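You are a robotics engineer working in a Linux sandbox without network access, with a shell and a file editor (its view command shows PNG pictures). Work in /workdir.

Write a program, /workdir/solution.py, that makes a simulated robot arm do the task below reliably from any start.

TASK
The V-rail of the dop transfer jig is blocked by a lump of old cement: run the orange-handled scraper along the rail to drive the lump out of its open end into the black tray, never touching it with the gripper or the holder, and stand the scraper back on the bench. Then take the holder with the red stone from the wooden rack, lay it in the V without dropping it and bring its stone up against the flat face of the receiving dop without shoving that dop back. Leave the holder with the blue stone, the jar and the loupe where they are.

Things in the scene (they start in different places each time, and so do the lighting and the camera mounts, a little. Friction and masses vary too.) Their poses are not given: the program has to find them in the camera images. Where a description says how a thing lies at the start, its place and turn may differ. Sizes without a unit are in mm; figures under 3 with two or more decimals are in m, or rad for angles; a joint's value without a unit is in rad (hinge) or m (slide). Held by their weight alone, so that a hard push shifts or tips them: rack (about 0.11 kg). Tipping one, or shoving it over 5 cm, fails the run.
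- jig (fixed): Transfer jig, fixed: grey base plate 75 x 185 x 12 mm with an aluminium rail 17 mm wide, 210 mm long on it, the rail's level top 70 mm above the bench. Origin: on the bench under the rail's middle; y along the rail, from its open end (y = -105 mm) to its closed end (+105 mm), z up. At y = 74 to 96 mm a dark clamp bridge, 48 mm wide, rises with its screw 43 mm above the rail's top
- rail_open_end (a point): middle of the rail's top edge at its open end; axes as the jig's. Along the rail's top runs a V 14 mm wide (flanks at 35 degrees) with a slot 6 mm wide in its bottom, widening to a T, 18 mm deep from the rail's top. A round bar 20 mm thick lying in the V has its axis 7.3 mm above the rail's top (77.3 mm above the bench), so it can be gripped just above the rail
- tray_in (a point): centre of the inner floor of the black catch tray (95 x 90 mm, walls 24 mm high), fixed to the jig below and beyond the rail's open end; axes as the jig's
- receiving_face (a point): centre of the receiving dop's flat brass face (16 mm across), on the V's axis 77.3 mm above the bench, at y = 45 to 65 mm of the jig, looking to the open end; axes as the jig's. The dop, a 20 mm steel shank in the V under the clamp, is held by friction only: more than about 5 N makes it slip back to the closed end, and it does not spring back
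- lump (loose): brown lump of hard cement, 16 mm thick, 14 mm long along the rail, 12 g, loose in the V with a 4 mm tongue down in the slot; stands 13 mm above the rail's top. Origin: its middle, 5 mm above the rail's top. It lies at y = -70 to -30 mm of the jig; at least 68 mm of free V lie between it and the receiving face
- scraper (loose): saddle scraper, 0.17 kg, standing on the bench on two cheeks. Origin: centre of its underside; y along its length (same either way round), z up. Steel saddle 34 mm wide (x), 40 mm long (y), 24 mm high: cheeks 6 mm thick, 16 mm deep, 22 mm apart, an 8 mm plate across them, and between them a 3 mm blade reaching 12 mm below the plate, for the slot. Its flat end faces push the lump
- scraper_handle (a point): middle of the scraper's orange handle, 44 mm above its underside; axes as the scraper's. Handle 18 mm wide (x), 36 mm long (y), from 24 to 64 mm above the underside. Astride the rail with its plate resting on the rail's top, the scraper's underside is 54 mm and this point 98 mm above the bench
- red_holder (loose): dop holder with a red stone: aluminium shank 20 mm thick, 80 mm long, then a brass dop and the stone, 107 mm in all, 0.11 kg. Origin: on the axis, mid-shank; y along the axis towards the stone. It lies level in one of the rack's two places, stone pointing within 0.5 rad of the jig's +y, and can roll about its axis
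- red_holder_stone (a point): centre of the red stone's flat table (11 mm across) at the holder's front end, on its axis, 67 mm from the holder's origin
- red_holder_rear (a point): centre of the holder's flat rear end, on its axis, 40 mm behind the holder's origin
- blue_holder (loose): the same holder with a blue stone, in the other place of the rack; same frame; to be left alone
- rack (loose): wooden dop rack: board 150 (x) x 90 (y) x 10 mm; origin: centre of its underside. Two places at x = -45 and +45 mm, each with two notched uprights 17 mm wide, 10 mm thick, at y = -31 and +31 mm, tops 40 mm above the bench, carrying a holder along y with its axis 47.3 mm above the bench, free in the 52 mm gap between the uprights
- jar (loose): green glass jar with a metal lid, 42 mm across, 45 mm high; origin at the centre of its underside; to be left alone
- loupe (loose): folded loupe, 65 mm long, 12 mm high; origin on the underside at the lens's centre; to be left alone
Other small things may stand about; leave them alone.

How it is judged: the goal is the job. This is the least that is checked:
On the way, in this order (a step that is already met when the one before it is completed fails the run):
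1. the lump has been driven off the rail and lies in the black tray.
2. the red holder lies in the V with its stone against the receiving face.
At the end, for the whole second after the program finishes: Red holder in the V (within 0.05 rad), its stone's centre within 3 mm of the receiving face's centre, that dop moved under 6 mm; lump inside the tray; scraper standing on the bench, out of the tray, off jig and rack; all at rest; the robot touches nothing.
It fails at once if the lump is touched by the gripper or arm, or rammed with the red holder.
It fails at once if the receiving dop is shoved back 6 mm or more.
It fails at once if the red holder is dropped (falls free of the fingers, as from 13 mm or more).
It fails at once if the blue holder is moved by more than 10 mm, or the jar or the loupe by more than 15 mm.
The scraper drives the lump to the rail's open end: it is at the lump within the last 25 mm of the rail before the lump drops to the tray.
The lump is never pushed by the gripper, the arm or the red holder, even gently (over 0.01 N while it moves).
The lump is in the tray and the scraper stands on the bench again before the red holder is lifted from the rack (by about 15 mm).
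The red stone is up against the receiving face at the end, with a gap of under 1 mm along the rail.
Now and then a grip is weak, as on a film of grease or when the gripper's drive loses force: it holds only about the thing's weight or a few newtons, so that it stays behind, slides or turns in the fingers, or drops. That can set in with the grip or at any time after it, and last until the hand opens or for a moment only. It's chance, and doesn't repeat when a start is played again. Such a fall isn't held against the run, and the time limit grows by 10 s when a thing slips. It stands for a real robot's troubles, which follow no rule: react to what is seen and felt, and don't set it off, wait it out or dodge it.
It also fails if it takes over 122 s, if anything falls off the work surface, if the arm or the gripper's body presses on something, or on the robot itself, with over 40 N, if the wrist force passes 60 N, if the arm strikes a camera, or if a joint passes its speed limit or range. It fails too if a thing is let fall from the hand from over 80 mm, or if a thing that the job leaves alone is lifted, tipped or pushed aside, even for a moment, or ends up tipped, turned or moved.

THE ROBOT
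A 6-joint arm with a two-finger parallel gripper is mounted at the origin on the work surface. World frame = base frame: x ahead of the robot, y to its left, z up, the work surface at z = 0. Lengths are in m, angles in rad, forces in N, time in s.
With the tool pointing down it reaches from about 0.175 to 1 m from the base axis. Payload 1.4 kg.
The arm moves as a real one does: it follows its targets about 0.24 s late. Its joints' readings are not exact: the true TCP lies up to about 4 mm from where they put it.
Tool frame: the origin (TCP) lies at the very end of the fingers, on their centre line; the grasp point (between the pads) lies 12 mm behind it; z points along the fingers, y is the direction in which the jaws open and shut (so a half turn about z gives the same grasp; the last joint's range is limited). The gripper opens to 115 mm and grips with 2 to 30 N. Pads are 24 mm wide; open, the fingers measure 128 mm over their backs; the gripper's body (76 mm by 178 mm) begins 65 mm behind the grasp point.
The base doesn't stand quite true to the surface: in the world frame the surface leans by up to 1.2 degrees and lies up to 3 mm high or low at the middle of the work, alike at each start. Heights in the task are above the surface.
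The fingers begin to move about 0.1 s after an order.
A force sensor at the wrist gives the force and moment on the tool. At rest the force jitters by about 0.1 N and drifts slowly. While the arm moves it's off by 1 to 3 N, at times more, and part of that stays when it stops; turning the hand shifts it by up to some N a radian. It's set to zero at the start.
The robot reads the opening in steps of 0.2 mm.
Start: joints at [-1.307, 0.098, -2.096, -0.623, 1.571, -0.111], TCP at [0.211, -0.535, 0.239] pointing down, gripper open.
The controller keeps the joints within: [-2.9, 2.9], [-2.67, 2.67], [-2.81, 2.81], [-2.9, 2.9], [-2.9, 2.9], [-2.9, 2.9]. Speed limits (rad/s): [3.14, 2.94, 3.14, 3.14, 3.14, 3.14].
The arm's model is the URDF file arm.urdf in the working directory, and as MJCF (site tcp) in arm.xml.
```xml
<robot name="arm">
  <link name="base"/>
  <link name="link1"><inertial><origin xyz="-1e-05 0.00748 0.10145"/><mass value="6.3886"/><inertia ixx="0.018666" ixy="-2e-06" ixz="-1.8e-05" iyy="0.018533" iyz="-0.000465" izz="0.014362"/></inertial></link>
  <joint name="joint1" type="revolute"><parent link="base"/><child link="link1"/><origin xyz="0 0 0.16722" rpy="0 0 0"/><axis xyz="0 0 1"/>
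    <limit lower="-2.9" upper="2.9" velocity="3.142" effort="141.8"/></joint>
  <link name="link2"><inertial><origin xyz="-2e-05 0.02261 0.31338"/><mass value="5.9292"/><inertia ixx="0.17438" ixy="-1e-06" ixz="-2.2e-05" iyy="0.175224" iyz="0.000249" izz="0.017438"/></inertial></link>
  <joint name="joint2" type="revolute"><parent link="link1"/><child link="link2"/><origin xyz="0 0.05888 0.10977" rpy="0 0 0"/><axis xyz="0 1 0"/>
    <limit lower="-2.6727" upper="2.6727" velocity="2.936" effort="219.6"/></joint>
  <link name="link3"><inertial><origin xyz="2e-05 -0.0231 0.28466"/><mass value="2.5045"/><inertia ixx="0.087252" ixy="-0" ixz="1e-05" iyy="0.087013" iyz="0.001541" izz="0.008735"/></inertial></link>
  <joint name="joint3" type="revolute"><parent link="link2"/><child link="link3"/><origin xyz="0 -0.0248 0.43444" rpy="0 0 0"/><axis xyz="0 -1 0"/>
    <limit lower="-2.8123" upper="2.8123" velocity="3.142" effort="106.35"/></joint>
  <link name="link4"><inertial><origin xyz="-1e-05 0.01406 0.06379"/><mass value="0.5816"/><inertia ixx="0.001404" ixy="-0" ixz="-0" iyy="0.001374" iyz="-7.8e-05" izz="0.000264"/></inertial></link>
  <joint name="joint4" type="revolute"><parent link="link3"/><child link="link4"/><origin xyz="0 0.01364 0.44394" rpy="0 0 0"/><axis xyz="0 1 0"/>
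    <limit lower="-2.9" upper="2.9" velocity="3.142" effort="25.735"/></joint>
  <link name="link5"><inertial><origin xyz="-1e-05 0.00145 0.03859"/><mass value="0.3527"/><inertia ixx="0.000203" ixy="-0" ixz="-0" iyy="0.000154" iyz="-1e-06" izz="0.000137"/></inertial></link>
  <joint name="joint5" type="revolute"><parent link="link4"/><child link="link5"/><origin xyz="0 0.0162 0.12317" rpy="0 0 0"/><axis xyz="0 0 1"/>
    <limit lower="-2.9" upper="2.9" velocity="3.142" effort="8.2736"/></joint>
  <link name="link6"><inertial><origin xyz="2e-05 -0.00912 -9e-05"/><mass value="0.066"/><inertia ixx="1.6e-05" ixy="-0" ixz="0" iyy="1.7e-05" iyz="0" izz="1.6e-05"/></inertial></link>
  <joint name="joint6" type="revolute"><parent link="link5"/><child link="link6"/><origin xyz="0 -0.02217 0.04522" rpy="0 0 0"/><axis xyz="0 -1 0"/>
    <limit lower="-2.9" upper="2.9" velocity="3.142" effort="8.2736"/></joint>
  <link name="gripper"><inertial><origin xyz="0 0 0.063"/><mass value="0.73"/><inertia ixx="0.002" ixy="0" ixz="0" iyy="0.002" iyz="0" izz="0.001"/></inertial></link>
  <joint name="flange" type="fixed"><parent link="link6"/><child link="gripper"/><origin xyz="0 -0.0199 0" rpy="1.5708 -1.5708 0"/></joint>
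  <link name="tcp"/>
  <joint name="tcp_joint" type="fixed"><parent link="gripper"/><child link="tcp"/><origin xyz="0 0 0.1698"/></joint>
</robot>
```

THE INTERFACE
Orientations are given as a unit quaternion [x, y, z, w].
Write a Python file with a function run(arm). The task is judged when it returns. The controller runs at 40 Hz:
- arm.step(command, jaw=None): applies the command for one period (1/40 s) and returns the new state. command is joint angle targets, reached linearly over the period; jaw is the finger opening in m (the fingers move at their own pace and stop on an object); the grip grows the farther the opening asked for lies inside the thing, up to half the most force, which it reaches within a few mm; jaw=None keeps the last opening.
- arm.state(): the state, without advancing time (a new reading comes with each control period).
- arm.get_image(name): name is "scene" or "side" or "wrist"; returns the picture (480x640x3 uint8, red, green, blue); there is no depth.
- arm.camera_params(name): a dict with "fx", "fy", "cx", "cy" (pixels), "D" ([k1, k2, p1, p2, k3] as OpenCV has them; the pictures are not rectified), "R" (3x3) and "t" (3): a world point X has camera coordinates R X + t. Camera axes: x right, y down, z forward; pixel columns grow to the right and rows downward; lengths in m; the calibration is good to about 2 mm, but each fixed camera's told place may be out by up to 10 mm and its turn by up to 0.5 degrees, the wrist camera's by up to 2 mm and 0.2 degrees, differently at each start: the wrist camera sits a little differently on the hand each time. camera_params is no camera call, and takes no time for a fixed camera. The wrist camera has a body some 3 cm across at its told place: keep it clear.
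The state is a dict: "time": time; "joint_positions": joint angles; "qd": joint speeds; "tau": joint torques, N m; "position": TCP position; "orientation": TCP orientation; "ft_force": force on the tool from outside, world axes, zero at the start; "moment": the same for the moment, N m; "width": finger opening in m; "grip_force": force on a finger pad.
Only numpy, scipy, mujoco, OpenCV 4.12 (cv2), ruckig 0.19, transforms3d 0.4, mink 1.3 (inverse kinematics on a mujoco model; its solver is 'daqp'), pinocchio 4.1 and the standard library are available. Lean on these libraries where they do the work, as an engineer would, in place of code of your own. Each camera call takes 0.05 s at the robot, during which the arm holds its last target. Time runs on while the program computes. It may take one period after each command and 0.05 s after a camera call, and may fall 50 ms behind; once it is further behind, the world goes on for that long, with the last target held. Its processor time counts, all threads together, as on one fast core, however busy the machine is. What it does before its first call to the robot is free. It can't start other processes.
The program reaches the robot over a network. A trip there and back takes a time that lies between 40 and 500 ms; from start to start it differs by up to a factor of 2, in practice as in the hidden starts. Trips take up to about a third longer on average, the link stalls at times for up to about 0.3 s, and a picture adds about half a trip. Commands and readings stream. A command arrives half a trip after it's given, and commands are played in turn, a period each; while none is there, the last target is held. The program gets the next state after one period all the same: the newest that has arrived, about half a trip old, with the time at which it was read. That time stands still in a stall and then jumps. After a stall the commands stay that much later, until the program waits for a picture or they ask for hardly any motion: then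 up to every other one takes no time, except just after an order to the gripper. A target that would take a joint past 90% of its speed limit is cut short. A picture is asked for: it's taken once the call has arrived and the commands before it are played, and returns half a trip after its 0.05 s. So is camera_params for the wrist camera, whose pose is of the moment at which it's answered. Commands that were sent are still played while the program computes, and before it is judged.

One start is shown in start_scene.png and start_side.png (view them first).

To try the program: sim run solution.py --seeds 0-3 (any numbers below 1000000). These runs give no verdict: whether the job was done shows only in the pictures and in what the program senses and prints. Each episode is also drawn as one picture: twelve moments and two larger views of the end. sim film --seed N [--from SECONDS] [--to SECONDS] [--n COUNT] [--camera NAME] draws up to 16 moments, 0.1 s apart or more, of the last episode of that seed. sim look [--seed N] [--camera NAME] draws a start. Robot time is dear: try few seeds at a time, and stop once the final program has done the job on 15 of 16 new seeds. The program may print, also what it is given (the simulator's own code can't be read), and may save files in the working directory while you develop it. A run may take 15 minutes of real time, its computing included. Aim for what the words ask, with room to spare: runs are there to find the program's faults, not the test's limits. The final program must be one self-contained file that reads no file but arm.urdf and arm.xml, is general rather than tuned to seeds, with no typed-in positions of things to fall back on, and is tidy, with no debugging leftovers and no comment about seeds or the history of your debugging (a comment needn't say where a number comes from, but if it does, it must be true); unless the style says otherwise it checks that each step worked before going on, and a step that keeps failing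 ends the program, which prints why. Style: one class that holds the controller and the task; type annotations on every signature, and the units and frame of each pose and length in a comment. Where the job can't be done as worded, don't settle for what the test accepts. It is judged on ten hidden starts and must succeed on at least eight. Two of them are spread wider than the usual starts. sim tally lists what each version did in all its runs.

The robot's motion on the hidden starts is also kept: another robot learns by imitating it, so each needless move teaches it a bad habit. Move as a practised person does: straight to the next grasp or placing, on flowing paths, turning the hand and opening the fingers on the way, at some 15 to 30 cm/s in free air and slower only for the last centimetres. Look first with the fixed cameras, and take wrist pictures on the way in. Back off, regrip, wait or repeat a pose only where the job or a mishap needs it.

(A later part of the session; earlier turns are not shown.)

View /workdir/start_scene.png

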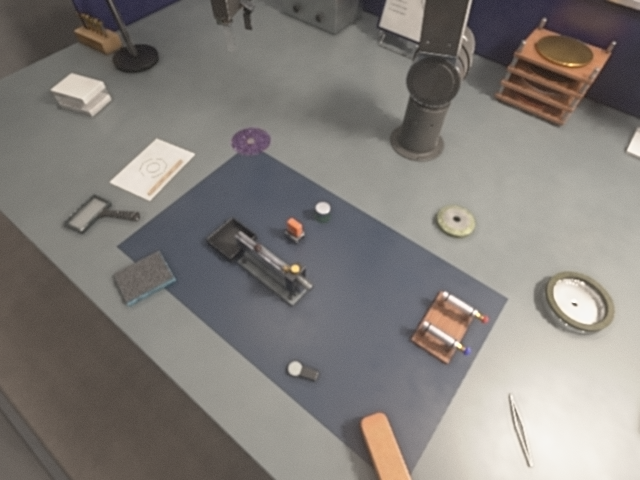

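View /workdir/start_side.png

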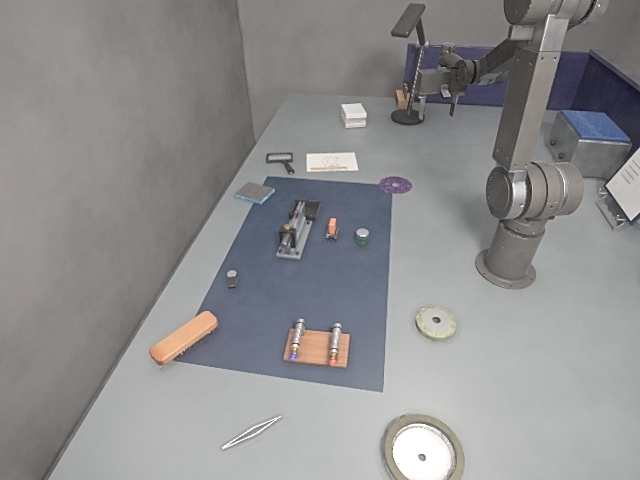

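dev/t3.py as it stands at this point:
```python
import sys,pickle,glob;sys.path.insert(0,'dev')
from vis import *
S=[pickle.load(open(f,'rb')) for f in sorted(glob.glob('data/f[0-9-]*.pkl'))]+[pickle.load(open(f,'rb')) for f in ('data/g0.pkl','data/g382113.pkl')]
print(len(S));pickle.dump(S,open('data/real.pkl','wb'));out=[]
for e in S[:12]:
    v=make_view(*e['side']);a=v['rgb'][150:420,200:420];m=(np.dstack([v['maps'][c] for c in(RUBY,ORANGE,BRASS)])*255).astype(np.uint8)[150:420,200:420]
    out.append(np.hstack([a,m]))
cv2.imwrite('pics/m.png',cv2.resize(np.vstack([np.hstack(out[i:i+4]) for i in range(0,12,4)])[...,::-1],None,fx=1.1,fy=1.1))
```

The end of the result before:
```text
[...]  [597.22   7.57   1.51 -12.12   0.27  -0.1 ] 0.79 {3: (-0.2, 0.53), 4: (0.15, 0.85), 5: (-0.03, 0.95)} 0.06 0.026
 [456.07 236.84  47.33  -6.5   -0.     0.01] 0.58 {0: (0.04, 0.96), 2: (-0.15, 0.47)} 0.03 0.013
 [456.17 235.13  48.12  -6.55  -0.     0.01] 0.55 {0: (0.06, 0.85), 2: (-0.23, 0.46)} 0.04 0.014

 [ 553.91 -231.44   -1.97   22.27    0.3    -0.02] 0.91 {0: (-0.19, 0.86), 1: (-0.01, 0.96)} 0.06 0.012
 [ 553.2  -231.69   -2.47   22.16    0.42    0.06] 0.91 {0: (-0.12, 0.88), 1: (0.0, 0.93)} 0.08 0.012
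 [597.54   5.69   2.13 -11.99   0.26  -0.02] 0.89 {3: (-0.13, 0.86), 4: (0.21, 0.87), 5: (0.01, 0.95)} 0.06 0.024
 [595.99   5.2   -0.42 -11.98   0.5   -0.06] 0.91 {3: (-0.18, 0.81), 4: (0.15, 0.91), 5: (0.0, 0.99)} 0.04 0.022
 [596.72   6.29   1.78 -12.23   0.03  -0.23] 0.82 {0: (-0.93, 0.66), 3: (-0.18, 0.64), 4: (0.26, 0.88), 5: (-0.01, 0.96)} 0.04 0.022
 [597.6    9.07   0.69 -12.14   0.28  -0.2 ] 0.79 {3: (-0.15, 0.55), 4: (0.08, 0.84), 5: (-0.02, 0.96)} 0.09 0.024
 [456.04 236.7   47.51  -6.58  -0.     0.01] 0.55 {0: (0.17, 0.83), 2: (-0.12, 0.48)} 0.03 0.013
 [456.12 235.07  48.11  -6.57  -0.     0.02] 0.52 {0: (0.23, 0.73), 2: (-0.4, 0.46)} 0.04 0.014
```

```bash
cd /workdir; cat > solution.py <<'E'
"""Scrape the cement lump off the transfer jig's rail, then seat the red holder against the dop.

Lengths are in m, angles in rad and forces in N unless a comment or a factor MM says mm.
A pose is a 4x4 matrix, in the world (robot base) frame unless its comment names another.
The frames of the jig, the scraper, the holder and the tool are those of the task.
"""
import itertools
from typing import Any, Callable, Optional, Sequence

import cv2
import mujoco
import numpy as np
from scipy.spatial.transform import Rotation

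Array = np.ndarray
View = dict[str, Any]  # an undistorted picture's colour maps and its 3x4 world-to-pixel matrix
Part = tuple[Array, int, int]  # convex point set (m, thing's frame), colour map, contrast sign
Cue = tuple[int, float, tuple, tuple, tuple, float]
Leg = tuple[Array, float]  # tool pose, speed on the way to it (m/s)

MM = 1e-3
RATE = 40  # control periods per second
FAST, NEAR, SLOW, CREEP = 0.27, 0.10, 0.03, 0.006  # tool speeds, m/s
TURN_SPEED = 1.7  # rad/s
TRIES = 4
GREY, WARM, RED, YELLOW, NEUTRAL, ORANGE, BRASS, RUBY = range(8)  # colour maps


def pose(xyz: Sequence[float] = (0, 0, 0), rotvec: Sequence[float] = (0, 0, 0)) -> Array:
    """Pose from a position (m) and a rotation vector (rad), both in the parent frame."""
    matrix = np.eye(4)
    matrix[:3, :3] = Rotation.from_rotvec(rotvec).as_matrix()
    matrix[:3, 3] = xyz
    return matrix


def at(x: float = 0, y: float = 0, z: float = 0) -> Array:
    """Pure shift by x, y, z (mm) in the parent frame."""
    return pose((x * MM, y * MM, z * MM))


def carry(frame: Array, points: Array) -> Array:
    """Points (m) given in a frame, expressed in that frame's parent."""
    return points @ frame[:3, :3].T + frame[:3, 3]


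def project(camera: Array, points: Array) -> Array:
    """Pixels of points (m) given in the frame that the 3x4 camera matrix maps from."""
    rays = points @ camera[:, :3].T + camera[:, 3]
    return rays[:, :2] / rays[:, 2:]


def box(x: tuple, y: tuple, z: tuple, bevel: float = 0) -> Array:
    """Hull points (m) of a box from its extents and edge radius (mm, thing's frame)."""
    corners = np.array(list(itertools.product(*[(a + bevel, b - bevel) for a, b in (x, y, z)])))
    ways = np.array([w for w in itertools.product((-1, 0, 1), repeat=3) if any(w)])
    rounding = bevel * ways / np.linalg.norm(ways, axis=1, keepdims=True)
    return np.unique((corners[:, None] + rounding).reshape(-1, 3), axis=0) * MM


def turned(profile: Sequence[tuple], z: float = 0) -> Array:
    """Hull points (m) of a body turned about a y axis at height z, from (y, radius) pairs (mm)."""
    angles = np.linspace(0, 2 * np.pi, 24, endpoint=False)
    return np.array([(r * np.cos(a), y, z + r * np.sin(a)) for y, r in profile for a in angles]) * MM


# Silhouettes, nearest to a camera above first. A part with sign 0 only hides those after it.
SCRAPER = [(box((-9, 9), (-18, 18), (24, 64), 3), WARM, 1),
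           (box((-17, 17), (-20, 20), (24, 24)), GREY, 1)]
HOLDER = [(turned([(56, 6.2), (61.5, 8.8), (67, 5.5)]), RED, 1),
          (turned([(40, 6.5), (56, 6.2)]), GREY, 0),
          (turned([(-40, 10), (40, 10)]), NEUTRAL, 1)]
CLAMP = box((-24, 24), (74, 96), (12, 100))
JIG = [(turned([(112, 9)])[:, [0, 2, 1]] + (0, 85 * MM, 0), YELLOW, 1),
       (CLAMP, GREY, 0),
       (turned([(45, 10), (160, 10)], 77.3), GREY, 0),
       (box((-3, 3), (-105, 74), (67.2, 67.2)), GREY, -1),
       (box((-8.5, 8.5), (-105, 74), (70, 70)), GREY, 1),
       (box((-37.5, 37.5), (-80, 105), (11, 11)), GREY, 1)]
DOP = [(turned([(0, 8), (3, 8), (14, 5.5)]), YELLOW, 1)]  # frame of the receiving face

# Search cues: colour map, full contrast, centre (mm, thing's frame), size of the patch and of
# its surroundings (mm along x and y), weight of the surroundings.
JIG_FAR = [(GREY, -.06, (0, -137, 15), (85, 75), (135, 100), 1),
           (GREY, .2, (0, -25, 70), (14, 140), (50, 140), 1),
           (GREY, -.15, (0, 85, 70), (44, 20), (44, 70), 1),
           (BRASS, .2, (0, 85, 111), (15, 15), (60, 60), 1),
           (NEUTRAL, .1, (0, 10, 25), (70, 170), (190, 170), 1),
           (NEUTRAL, .1, (0, -135, 12), (90, 85), (170, 140), 1)]
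JIG_CLOSE = [(GREY, .3, (0, -45, 12), (72, 66), (100, 90), 1),
             (GREY, .2, (0, -95, 70), (16, 18), (36, 30), 1),
             (GREY, -.1, (0, -55, 67), (5, 90), (15, 90), 1),
             (NEUTRAL, .05, (0, -135, 24), (95, 90), (130, 110), 1)]
SCRAPER_FAR = [(ORANGE, .6, (0, 0, 46), (18, 32), (130, 130), 4),
               (ORANGE, .6, (0, 0, 58), (16, 32), (130, 130), 4)]
SCRAPER_CLOSE = [(ORANGE, .5, (0, 0, 62), (16, 34), (70, 70), 1),
                 (ORANGE, .4, (0, 0, 62), (16, 34), (40, 34), 1),
                 (ORANGE, .5, (0, 0, 40), (16, 34), (130, 130), 2)]
HOLDER_CUES = [(RUBY, .25, (0, 61, 2), (12, 10), (40, 40), 1),
               (RUBY, .25, (0, 61, 2), (12, 10), (70, 70), 1),
               (BRASS, .15, (0, 47, 2), (10, 12), (50, 30), 1),
               (GREY, .3, (0, 0, 4), (14, 76), (50, 76), 1),
               (NEUTRAL, .15, (0, 0, 4), (14, 76), (50, 76), 1)]
LUMP_CUES = [(RUBY, .15, (0, 0, 0), (12, 12), (40, 40), 1),
             (RED, .15, (0, 0, 0), (12, 12), (30, 30), 1)]
DOP_CUES = [(BRASS, .2, (0, 3, 5), (12, 6), (12, 18), 0),
            (BRASS, .15, (0, 2, 5), (12, 4), (30, 30), 1)]

# Tool poses in the frame of the thing held. The wrist camera sits on the tool's +x side, so it
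# is over the lump while scraping and over the stone while seating the holder.
DOWN = pose(rotvec=(np.pi, 0, 0))
SCRAPER_GRIP = at(z=41) @ pose(rotvec=(0, 0, -np.pi / 2)) @ DOWN
HOLDER_GRIP = at(y=6, z=-6.5) @ pose(rotvec=(0, 0, np.pi / 2)) @ DOWN


class DopTransfer:
    """The arm's controller, its vision and the task."""

    def __init__(self, arm: Any) -> None:
        cv2.setNumThreads(1)
        self.arm = arm
        self.model = mujoco.MjModel.from_xml_path("arm.xml")
        self.data = mujoco.MjData(self.model)
        self.state = arm.state()
        self.joints = np.array(self.state["joint_positions"])  # last target, rad
        self.goal = self.forward(self.joints)  # last tool pose asked for
        self.jaw = self.state["width"]  # last opening asked for, m
        self.wrist = arm.camera_params("wrist")
        self.mount = np.linalg.inv(self.extrinsics(self.wrist) @ self.tool())  # camera, tool frame
        self.jig = np.eye(4)
        self.scraper = np.eye(4)
        self.holder = np.eye(4)

    # ---- motion ----

    def forward(self, joints: Array) -> Array:
        """Tool pose at the given joint angles."""
        self.data.qpos[:] = joints
        mujoco.mj_kinematics(self.model, self.data)
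        tool = np.eye(4)
        tool[:3, :3], tool[:3, 3] = self.data.site_xmat[0].reshape(3, 3), self.data.site_xpos[0]
        return tool

    def tool(self) -> Array:
        """Tool pose by the newest joint readings."""
        return self.forward(self.state["joint_positions"])

    def step(self, tool: Optional[Array] = None) -> None:
        """Send one period's command: on to a nearby tool pose, or hold."""
        if tool is not None:
            jacobian = np.zeros((6, 6))
            for _ in range(2):
                now = self.forward(self.joints)
                mujoco.mj_comPos(self.model, self.data)
                mujoco.mj_jacSite(self.model, self.data, jacobian[:3], jacobian[3:], 0)
                turn = Rotation.from_matrix(tool[:3, :3] @ now[:3, :3].T).as_rotvec()
                self.joints += np.linalg.solve(jacobian, np.r_[tool[:3, 3] - now[:3, 3], turn])
            self.goal = tool
        self.state = self.arm.step(self.joints.copy(), self.jaw)

    @staticmethod
    def coordinates(tool: Array) -> Array:
        """World position (m), tilt vector and heading (rad) of a tool pose.

        The heading is taken within half a turn of the arm's bearing, as the last joint needs.
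        """
        axis = np.cross((0, 0, -1), tool[:3, 2])
        tilt = axis / np.sinc(np.arccos(min(-tool[2, 2], 1)) / np.pi)
        side = Rotation.from_rotvec(-tilt).apply(tool[:3, 0].copy())
        bearing = np.arctan2(tool[1, 3], tool[0, 3])
        heading = bearing + (np.arctan2(side[1], side[0]) - bearing + np.pi) % (2 * np.pi) - np.pi
        return np.r_[tool[:3, 3], tilt, heading]

    def move(self, legs: Sequence[Leg], stop: Optional[Callable[[], bool]] = None) -> bool:
        """Flow through tool poses with rounded corners. False if stop() cut the move short."""
        path = [self.coordinates(self.goal)]
        for tool, speed in legs:
            change = self.coordinates(tool) - path[-1]
            seconds = max(np.linalg.norm(change[:3]) / speed, np.linalg.norm(change[3:]) / TURN_SPEED)
            path.extend(np.linspace(path[-1], path[-1] + change, int(seconds * RATE) + 2)[1:])
        window = np.hanning(21)
        padded = np.pad(path, ((19, 19), (0, 0)), mode="edge")
        smooth = np.stack([np.convolve(c, window / window.sum(), "valid") for c in padded.T], 1)
        for point in smooth:
            self.step(pose(point[:3], point[3:6]) @ pose(rotvec=(0, 0, point[6])) @ DOWN)
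            if stop and stop():
                return False
        return True

    def wait(self, seconds: float, until: Optional[Callable[[], bool]] = None) -> bool:
        """Hold still for at most the given time. True as soon as until() holds."""
        for _ in range(round(seconds * RATE)):
            self.step()
            if until and until():
                return True
        return False

    def force_over(self, limit: float) -> Callable[[], bool]:
        """Test for the wrist force differing from its present value by more than limit (N)."""
        rest = np.array(self.state["ft_force"])
        return lambda: np.linalg.norm(self.state["ft_force"] - rest) > limit

    def over(self, target: Array, height: float) -> list[Leg]:
        """Legs from here to a tool pose that cross with the TCP at world height (m) or more."""
        start, end = self.goal.copy(), target.copy()
        start[2, 3], end[2, 3] = max(start[2, 3], height), max(end[2, 3], height)
        return [(start, FAST), (end, FAST), (target, FAST)]

    # ---- vision ----

    @staticmethod
    def extrinsics(params: dict) -> Array:
        """Pose of the world in a camera's frame."""
        return np.vstack([np.c_[params["R"], params["t"]], (0, 0, 0, 1)])

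    def look(self, name: str = "wrist") -> View:
        """Take a picture, with the arm settled if it is the wrist camera's."""
        if name == "wrist":
            self.wait(0.3)
        image = self.arm.get_image(name)
        self.state = self.arm.state()
        if name == "wrist":
            return self.develop(image, self.wrist, np.linalg.inv(self.tool() @ self.mount))
        params = self.arm.camera_params(name)
        return self.develop(image, params, self.extrinsics(params))

    @staticmethod
    def develop(image: Array, params: dict, world: Array) -> View:
        """Colour maps of a picture; world is the world's pose in the camera's frame."""
        lens = np.array([[params["fx"], 0, params["cx"]], [0, params["fy"], params["cy"]], [0, 0, 1]])
        rgb = cv2.undistort(image, lens, params["D"]) / np.float32(np.median(image[::8, ::8]))
        r, g, b = cv2.split(rgb)
        grey = (r + g + b) / 3
        warm, red, yellow = (d / (grey + 0.2) for d in (r - b, r - g, g - b))
        patches = [grey, warm, red, yellow, -abs(warm - 0.03),
                   np.clip(np.minimum(3 * red, 6 * yellow) - 0.2, 0, 1),
                   yellow - abs(red) / 2, red - abs(yellow)]
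        r, g, b = r * r, g * g, b * b  # in linear light, blur does not shift an edge
        edges = [(r + g + b) / 3, r - b, r - g, g - b, -abs(r - b)]
        return {"patches": patches, "edges": edges, "camera": lens @ world[:3]}

    @staticmethod
    def search(views: Sequence[View], cues: Sequence[Cue], centre: Array, reach: tuple,
               turns: Sequence[float], cell: float, slack: float = 0) -> tuple[Array, float]:
        """Best pose of a thing and its score (0 to 1) on a grid about the pose centre.

        reach: half sizes of the grid along the thing's x and y (mm); turns: about its z (degrees);
        cell: the grid's pitch (mm); slack: how far the views may disagree (mm).
        """
        half = (np.array(reach) / cell).astype(int)
        rim = int(max(max(cue[4]) for cue in cues) / cell / 2) + 1
        corner = -(half + rim) * cell
        loose = np.ones((2 * int(slack / cell) + 1,) * 2, np.uint8)
        best = centre, 0.0
        for turn in np.radians(turns):
            frame, total = centre @ pose(rotvec=(0, 0, turn)), 0
            for view in views:
                log_score = 0
                for colour, full, (x, y, z), patch, around, weight in cues:
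                    plane = np.array([[cell, 0, x + corner[0]], [0, cell, y + corner[1]],
                                      [0, 0, z], [0, 0, 1 / MM]])
                    top = cv2.warpPerspective(
                        view["patches"][colour], view["camera"] @ frame @ plane, 2 * (half + rim) + 1,
                        flags=cv2.INTER_LINEAR | cv2.WARP_INVERSE_MAP, borderMode=cv2.BORDER_REPLICATE)
                    inner, outer = (cv2.blur(top, [int(s / cell) | 1 for s in size])[rim:-rim, rim:-rim]
                                    for size in (patch, around))
                    log_score += np.log(np.tanh(np.maximum((inner - weight * outer) / full, 0)) + 0.05)
                score = np.exp(log_score / len(cues))
                total += (0.8 * cv2.dilate(score, loose) + 0.2 * score) / len(views)
            _, peak, _, place = cv2.minMaxLoc(total)
            if peak > best[1]:
                best = frame @ at(*(place - half) * cell), peak
        return best

    @staticmethod
    def outline(camera: Array, points: Array) -> tuple[Array, Array, Array]:
        """Silhouette of a convex part: points on it (m, part's frame) every 3 pixels, their
        outward normals in the picture, and its sides as rows (normal, offset in pixels)."""
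        pixels = project(camera, points)
        hull = cv2.convexHull(pixels.astype(np.float32), returnPoints=False)[:, 0]
        hull = np.r_[hull, hull[0]]
        sides = np.diff(pixels[hull], axis=0)
        lengths = np.linalg.norm(sides, axis=1)
        normals = sides[:, ::-1] * (1, -1) / lengths[:, None]
        marks = np.r_[0, np.cumsum(lengths)]
        along = np.arange(1.5, marks[-1], 3)
        samples = np.stack([np.interp(along, marks, c) for c in points[hull].T], 1)
        return (samples, normals[np.searchsorted(marks, along) - 1],
                np.c_[normals, (normals * pixels[hull[:-1]]).sum(1)])

    def match_edges(self, view: View, parts: Sequence[Part], frame: Array, hidden: Sequence[Array],
                    reach: float) -> Array:
        """Edges within reach (pixels) of the silhouettes of a thing at the pose frame.

        Rows: point (m, thing's frame), normal, the edge's offset along it (pixels), strength.
        """
        camera = view["camera"] @ frame
        covers = [self.outline(view["camera"], points)[2] for points in hidden]
        steps = np.arange(-reach - 1, reach + 1.1, 0.5)
        rows = [np.empty((0, 7))]
        for points, colour, sign in parts:
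            samples, normals, sides = self.outline(camera, points)
            pixels = project(camera, samples)
            seen = np.all((pixels > 8) & (pixels < (632, 472)), axis=1)
            for cover in covers:
                seen &= (pixels @ cover[:, :2].T - cover[:, 2]).max(1) > 2.5
            covers.append(sides)
            if not sign or not seen.any():
                continue
            samples, normals, pixels = samples[seen], normals[seen], pixels[seen]
            across = pixels[:, None] + steps[:, None] * normals[:, None]
            tangents = normals[:, None, ::-1] * (1, -1)
            profile = np.mean([cv2.remap(view["edges"][colour], np.float32(across + s * tangents),
                                         None, cv2.INTER_CUBIC) for s in (-1.5, 0, 1.5)], axis=0)
            drop, offsets = sign * (profile[:, :-4] - profile[:, 4:]), steps[2:-2]
            peak = np.argmax((drop * np.exp(-0.5 * (offsets / reach) ** 2))[:, 1:-1], axis=1) + 1
            low, top, high = (drop[np.arange(len(peak)), peak + k] for k in (-1, 0, 1))
            fine = np.clip((low - high) / np.minimum(low - 2 * top + high, -1e-6) / 4, -0.5, 0.5)
            rows.append(np.c_[samples, normals, (normals * pixels).sum(1) + offsets[peak] + fine,
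                              np.clip(top / 0.25, 0, 1) ** 2])
        return np.vstack(rows)

    def fit(self, view: View, parts: Sequence[Part], guess: Array, spread: Sequence[float],
            hidden: Sequence[Array] = ()) -> tuple[Array, float]:
        """Pose of a thing from its silhouettes, and the share of them that lies on edges.

        spread: how far off the guess may be along (mm) and about (degrees) the thing's axes;
        hidden: convex point sets (m, world frame) that stand before the thing, besides the hand.
        """
        gap = self.state["width"] / MM / 2
        hand = [box((-13, 13), y, (-77, 0)) for y in ((gap - 1, gap + 9), (-gap - 9, 1 - gap))]
        hand.append(box((-30, 30), (-89, 89), (-80, -75)))
        hidden = [carry(self.tool(), points) for points in hand] + list(hidden)
        prior = np.r_[np.array(spread[:3]) * MM, np.radians(spread[3:])] ** -2
        shift = np.zeros(6)

        def misses(trial: Array) -> Array:
            pixels = project(view["camera"] @ guess @ pose(trial[:3], trial[3:]), edges[:, :3])
            return (pixels * edges[:, 3:5]).sum(1) - edges[:, 5]

        for reach in (12, 8, 6, 4, 2.5, 2.5):
            edges = self.match_edges(view, parts, guess @ pose(shift[:3], shift[3:]), hidden, reach)
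            if len(edges) < 10:
                return guess, 0.0
            miss, change = misses(shift), np.zeros(6)
            slope = np.stack([(misses(shift + d) - miss) / 1e-5 for d in np.eye(6) * 1e-5], 1)
            for _ in range(6):
                weight = edges[:, 6] / (1 + ((miss + slope @ change) * 3.5 / reach) ** 2) ** 2 / 9
                change = -np.linalg.solve(slope.T * weight @ slope + np.diag(prior),
                                          slope.T * weight @ miss + prior * shift)
            shift += change
        support = np.mean(edges[:, 6] * (abs(misses(shift)) < 1.5))
        return guess @ pose(shift[:3], shift[3:]), float(support)

    # ---- task ----

    def survey(self) -> None:
        """Rough poses of the jig, the scraper and the red holder from the fixed cameras."""
        views = [self.look("scene"), self.look("side")]
        workspace = at(x=550)
        self.jig, _ = self.search(views, JIG_FAR, workspace, (300, 300), range(-60, 61, 8), 5, 6)
        self.jig, jig = self.search(views, JIG_FAR, self.jig, (20, 20), range(-8, 9, 2), 3, 6)
        self.scraper, scraper = self.search(views, SCRAPER_FAR, workspace, (380, 520), [0], 4, 8)
        self.holder, holder = self.search(views, HOLDER_CUES, self.jig @ at(z=47.3), (450, 600),
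                                          range(-36, 37, 9), 4, 8)
        print("survey", jig, scraper, holder)

    def close(self, thickness: float) -> bool:
        """Close the fingers on a thing of the given thickness (m). True if they hold it."""
        self.jaw = thickness - 8 * MM
        self.wait(2, lambda: self.state["grip_force"] > 8 or self.state["width"] < thickness - 4 * MM)
        return abs(self.state["width"] - thickness) < 3 * MM

    def execute(self) -> None:
        inv = np.linalg.inv
        self.survey()
        self.jaw = 60 * MM
        self.move([(self.scraper @ at(y=10, z=75) @ SCRAPER_GRIP, FAST)])
        view = self.look()
        self.scraper, score = self.search([view], SCRAPER_CLOSE, self.scraper, (40, 40), range(-90, 90, 9), 1.5)
        self.scraper, support = self.fit(view, SCRAPER, self.scraper, (5, 5, 6, .5, .5, 8))
        self.jaw = 42 * MM
        self.move([(self.scraper @ at(z=35) @ SCRAPER_GRIP, NEAR * 1.5), (self.scraper @ SCRAPER_GRIP, NEAR)])
        print("close", self.close(18 * MM), self.state["width"])
        grasp = self.goal
        self.move(self.over(self.jig @ at(y=5, z=100) @ SCRAPER_GRIP, 0.135))
        view = self.look()
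        held, support = self.fit(view, SCRAPER, self.tool() @ inv(SCRAPER_GRIP), (2, 3, 3, .3, .3, .3))
        grip = inv(held) @ self.tool()
        print("grip", grip[:3, 3])
        cover = [carry(held, box((-17, 17), (-20, 20), (0, 64)))]
        self.jig, score = self.search([view], JIG_CLOSE, self.jig, (35, 35), range(-10, 11, 2), 1.5)
        self.jig, support = self.fit(view, JIG, self.jig, (5, 5, 6, .7, .7, 3), cover)
        lump, score = self.search([view], LUMP_CUES, self.jig @ at(y=-50, z=78), (2, 35), [0], 1)
        y = (inv(self.jig) @ lump)[1, 3] / MM
        print("lump", y, score)
        legs = [(self.jig @ at(y=y + 40, z=88) @ grip, NEAR), (self.jig @ at(y=y + 40, z=74) @ grip, NEAR / 2),
                (self.jig @ at(y=y + 40, z=57) @ grip, SLOW), (self.jig @ at(y=-72, z=57) @ grip, .06),
                (self.jig @ at(y=-87, z=57) @ grip, SLOW)]
        print("stroke", self.move(legs, self.force_over(10)))
        view = self.look()
        lump, score = self.search([view], LUMP_CUES, self.jig @ at(y=-135, z=12), (45, 45), [0], 1.5)
        print("lump", (inv(self.jig) @ lump)[:3, 3], score)
        self.move([(self.jig @ at(y=-87, z=75) @ grip, NEAR)] + self.over(at(z=15) @ grasp, 0.125) + [(at(z=3) @ grasp, SLOW * 2), (at(z=-.3) @ grasp, .015)])
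        self.wait(.2)
        self.jaw = 45 * MM
        view = self.look()
        self.fit(view, SCRAPER, self.scraper, (3, 3, 3, .5, .5, 3))
        self.move(self.over(self.holder @ at(y=-15, z=75) @ HOLDER_GRIP, 0.15))
        view = self.look()
        self.holder, score = self.search([view], HOLDER_CUES, self.holder, (35, 35), range(-20, 21, 4), 1.5)
        self.holder, support = self.fit(view, HOLDER, self.holder, (5, 5, 6, .5, .1, 5))
        self.move([(self.holder @ at(z=25) @ HOLDER_GRIP, NEAR * 1.5), (self.holder @ HOLDER_GRIP, NEAR)])
        print("close", self.close(20 * MM), self.state["width"])
        self.move(self.over(self.jig @ at(y=-32, z=95) @ HOLDER_GRIP, 0.14))
        view = self.look()
        held, support = self.fit(view, HOLDER, self.tool() @ inv(HOLDER_GRIP), (2, 3, 2, .5, .1, .3))
        grip = inv(held) @ self.tool()
        print("grip", grip[:3, 3])
        cover = [carry(held, turned([(-40, 10), (67, 10)]))]
        self.jig, support = self.fit(view, JIG, self.jig, (3, 3, 2, .4, .4, .5), cover)
        face, score = self.search([view], DOP_CUES, self.jig @ at(y=55, z=77.3), (1, 14), [0], .5)
        face, support = self.fit(view, DOP, face, (1, 3, .1, .01, .01, .01), [carry(self.jig, CLAMP)])
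        print("face", (inv(self.jig) @ face)[:3, 3])
        self.move([(face @ at(y=-71, z=4) @ grip, .06), (face @ at(y=-71, z=-2) @ grip, .003)], self.force_over(3))
        self.wait(1)
        self.look()
        for squeeze in (2, 1.5, 1, .5):
            self.jaw = (20 - squeeze) * MM
            self.wait(.4)
        self.wait(.5)
        self.move([(self.goal @ at(x=5), .003)])
        self.wait(.5)
        self.jaw = 36 * MM
        view = self.look()
        self.holder, support = self.fit(view, HOLDER, face @ at(y=-67), (2, 3, .5, .1, .1, .3))
        face2, support = self.fit(view, DOP, face, (1, 3, .1, .01, .01, .01), [carry(self.jig, CLAMP)])
        print("end", (inv(face2) @ self.holder @ at(y=67))[:3, 3], (inv(face) @ face2)[:3, 3])
        self.move([(at(z=60) @ self.goal, FAST)])


def run(arm: Any) -> None:
    """Do the job, or print why it could not be done."""
    try:
        DopTransfer(arm).execute()
    except RuntimeError as trouble:
        print(f"Stopped: {trouble}")
E
cat > dev/wrap_tail.py <<'E'


# ---------- dev recording ----------
import pickle, os, traceback
_Base = DopTransfer
def _sh(T): return np.round(np.r_[T[:3,3]*1e3,np.degrees(Rotation.from_matrix(T[:3,:3]).as_euler('ZYX'))],1).tolist()
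class Rec(_Base):
    LOG=[];PICS=[];FITS=[]
    def step(self,tool=None):
        super().step(tool);self.LOG.append((self.goal,self.jaw,self.state))
    def develop(self,image,params,world):
        v=_Base.develop(image,params,world);v['n']=len(self.PICS);self.PICS.append((image,params,world,self.state,len(self.LOG)));return v
    def search(self,views,cues,*a,**k):
        r=_Base.search(views,cues,*a,**k);nm=[n for n,c in globals().items() if c is cues]
        if VERB:print(f"  t={self.state['time']:.1f} search",nm,_sh(r[0]),round(r[1],2))
        return r
    def fit(self,view,parts,guess,spread,hidden=()):
        r=super().fit(view,parts,guess,spread,hidden);nm=[n for n,c in globals().items() if c is parts]
        if VERB:print(f"  t={self.state['time']:.1f} fit",nm,_sh(r[0]),'d',_sh(np.linalg.inv(guess)@r[0]),round(r[1],2))
        self.FITS.append((view['n'],nm[0] if nm else None,guess,spread,hidden,r));return r
VERB=True
_run=run
def run(arm):
    global DopTransfer
    Rec.LOG=[];Rec.PICS=[];Rec.FITS=[]
    DopTransfer=Rec
    try:_run(arm)
    except Exception:print(traceback.format_exc())
    k=f"{abs(int(arm.camera_params('scene')['t'][0]*1e7))%100000:05d}";print('key',k)
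    pickle.dump((Rec.LOG,Rec.PICS,Rec.FITS),open(f'/workdir/runs/{k}.pkl','wb'))
E
cat > dev/go.sh <<'E'
cd /workdir; cat solution.py dev/wrap_tail.py $2 > dev/rec.py; sim run dev/rec.py --seeds $1
E
cat > dev/show.py <<'E'
import sys,pickle;sys.path.insert(0,'/workdir')
import solution as S,numpy as np,cv2
def ctl(state):
    c=S.DopTransfer.__new__(S.DopTransfer);c.model=S.mujoco.MjModel.from_xml_path('arm.xml');c.data=S.mujoco.MjData(c.model);c.state=state;return c
def pics(k):
    L,P,F=pickle.load(open(f'runs/{k}.pkl','rb'));out=[]
    for n,(im,par,w,st,_) in enumerate(P):
        if par['fx']<450:continue
        K=np.array([[par['fx'],0,par['cx']],[0,par['fy'],par['cy']],[0,0,1]]);o=cv2.resize(cv2.undistort(im,K,par['D']),None,fx=1.5,fy=1.5,interpolation=cv2.INTER_CUBIC)
        v=S.DopTransfer.develop(im,par,w);c=ctl(st)
        for m,nm,g,sp,h,r in F:
            if m!=n or nm is None:continue
            e=c.match_edges(v,getattr(S,nm),r[0],h,2.5);uv=S.project(v['camera']@r[0],e[:,:3]);ok=(abs((uv*e[:,3:5]).sum(1)-e[:,5])<1.5)&(e[:,6]>.3)
            for u,b in list(zip(uv,ok))[::2]:cv2.circle(o,tuple(np.round((u*1.5+.25)*8).astype(int)),5,(0,255,0) if b else (255,0,255),-1,cv2.LINE_AA,3)
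        cv2.putText(o,f"{k} #{n} t={st['time']:.1f}",(250,20),0,.6,(255,255,0));out.append(o[:600,220:720])
    return out
if __name__=='__main__':
    out=sum((pics(k) for k in sys.argv[1:]),[]);out+=[out[0]*0]*(-len(out)%4)
    cv2.imwrite('pics/m.png',np.vstack([np.hstack(out[i:i+4]) for i in range(0,len(out),4)])[...,::-1])
E
cat > dev/log.py <<'E'
import sys,pickle,numpy as np
np.set_printoptions(precision=2,suppress=True,linewidth=170,floatmode='fixed')
L,P,F=pickle.load(open(f'runs/{sys.argv[1]}.pkl','rb'));a,b=float(sys.argv[2]),float(sys.argv[3])
for g,j,s in L[::int(sys.argv[4])]:
    if a<=s['time']<=b:print(f"{s['time']:.2f}",g[:3,3]*1e3,s['position']*1e3,'F',s['ft_force'],'M',s['moment']*1e2,f"jaw {j*1e3:.1f} w {s['width']*1e3:.1f} g {s['grip_force']:.1f}")
E
mkdir -p runs; bash dev/go.sh 0
```

```text
seed 0: ran (39.16 s, 0.28 s of it while the program computed)
  peaks (forces smoothed over 0.04 s; joint_speed as a share of its limit): {'wrist_N': 34.62, 'joint_speed': 0.43}
  printed:
      t=1.6 search ['JIG_FAR'] [586.3, 2.5, 0.0, -12.0, 0.0, 0.0] 0.58
      t=1.6 search ['JIG_FAR'] [583.4, 3.3, 0.0, -16.0, 0.0, 0.0] 0.64
      t=1.6 search ['SCRAPER_FAR'] [546.0, -216.0, 0.0, 0.0, 0.0, 0.0] 0.69
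      t=1.6 search ['HOLDER_CUES'] [450.9, 237.2, 47.3, -7.0, 0.0, 0.0] 0.73
    survey 0.6381444931030273 0.6914528608322144 0.7323894500732422
      t=5.2 search ['SCRAPER_CLOSE'] [556.3, -228.4, 0.0, 18.0, 0.0, 0.0] 0.85
      t=5.2 fit ['SCRAPER'] [555.8, -227.7, 0.7, 21.7, -0.0, -0.0] d [-0.3, 0.9, 0.7, 3.7, -0.0, -0.0] 0.95
    close True 0.017934
      t=9.8 fit ['SCRAPER'] [585.0, 8.0, 99.6, -16.0, -0.0, -0.0] d [0.1, 0.8, -0.5, -0.0, -0.0, -0.0] 0.82
    grip [-0.00010307 -0.00081303  0.0414677 ]
      t=9.8 search ['JIG_CLOSE'] [596.7, 8.2, 0.0, -12.0, 0.0, 0.0] 0.75
      t=9.8 fit ['JIG'] [597.3, 9.4, 0.7, -12.4, 0.3, -0.0] d [0.3, 1.3, 0.7, -0.4, 0.3, -0.0] 0.71
      t=9.8 search ['LUMP_CUES'] [588.5, -36.8, 78.8, -12.4, 0.3, -0.0] 0.7
    lump -47.000000000000014 0.6995427012443542
    stroke True
      t=13.9 search ['LUMP_CUES'] [565.9, -140.4, 12.8, -12.4, 0.3, -0.0] 0.68
    lump [ 0.0015 -0.153   0.012 ] 0.6811774373054504
      t=17.2 fit ['SCRAPER'] [556.1, -226.9, -0.8, 21.4, -0.0, -0.0] d [0.5, 0.6, -1.4, -0.3, -0.0, -0.0] 0.88
      t=21.0 search ['HOLDER_CUES'] [456.9, 236.5, 47.3, -7.0, 0.0, 0.0] 0.94
      t=21.0 fit ['HOLDER'] [456.7, 236.3, 47.5, -6.2, -0.0, 0.0] d [-0.1, -0.2, 0.2, 0.8, -0.0, 0.0] 0.52
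    close True 0.019581
      t=26.1 fit ['HOLDER'] [590.6, -21.3, 97.7, -12.3, 0.2, -0.0] d [-0.5, 0.0, 0.0, 0.0, -0.0, 0.0] 0.02
    grip [ 0.00049335  0.00598426 -0.00650077]
      t=26.1 fit ['JIG'] [599.8, 8.8, 1.2, -12.0, -0.1, -0.1] d [2.6, 0.0, 0.4, 0.4, -0.3, -0.0] 0.99
      t=26.1 search ['DOP_CUES'] [611.8, 65.6, 78.4, -12.0, -0.1, -0.1] 0.76
      t=26.1 fit ['DOP'] [611.6, 64.7, 78.4, -12.0, -0.1, -0.1] d [-0.0, -1.0, -0.0, 0.0, 0.0, -0.0] 0.17
    face [-2.34302723e-05  5.70445514e-02  7.72999566e-02]
      t=36.7 fit ['HOLDER'] [597.6, -0.8, 78.5, -12.0, -0.1, -0.1] d [-0.0, 0.0, -0.0, 0.0, 0.0, -0.0] 0.0
      t=36.7 fit ['DOP'] [611.5, 64.6, 78.4, -12.0, -0.1, -0.1] d [-0.0, -0.2, -0.0, 0.0, 0.0, -0.0] 0.19
    end [6.50776058e-07 1.81228029e-04 1.45531276e-07] [-2.43924538e-05 -1.57356499e-04 -2.23104398e-07]
    key 84242
seed 0 drawn, picture: /workdir/pics/film_25_0.png
1 run
```

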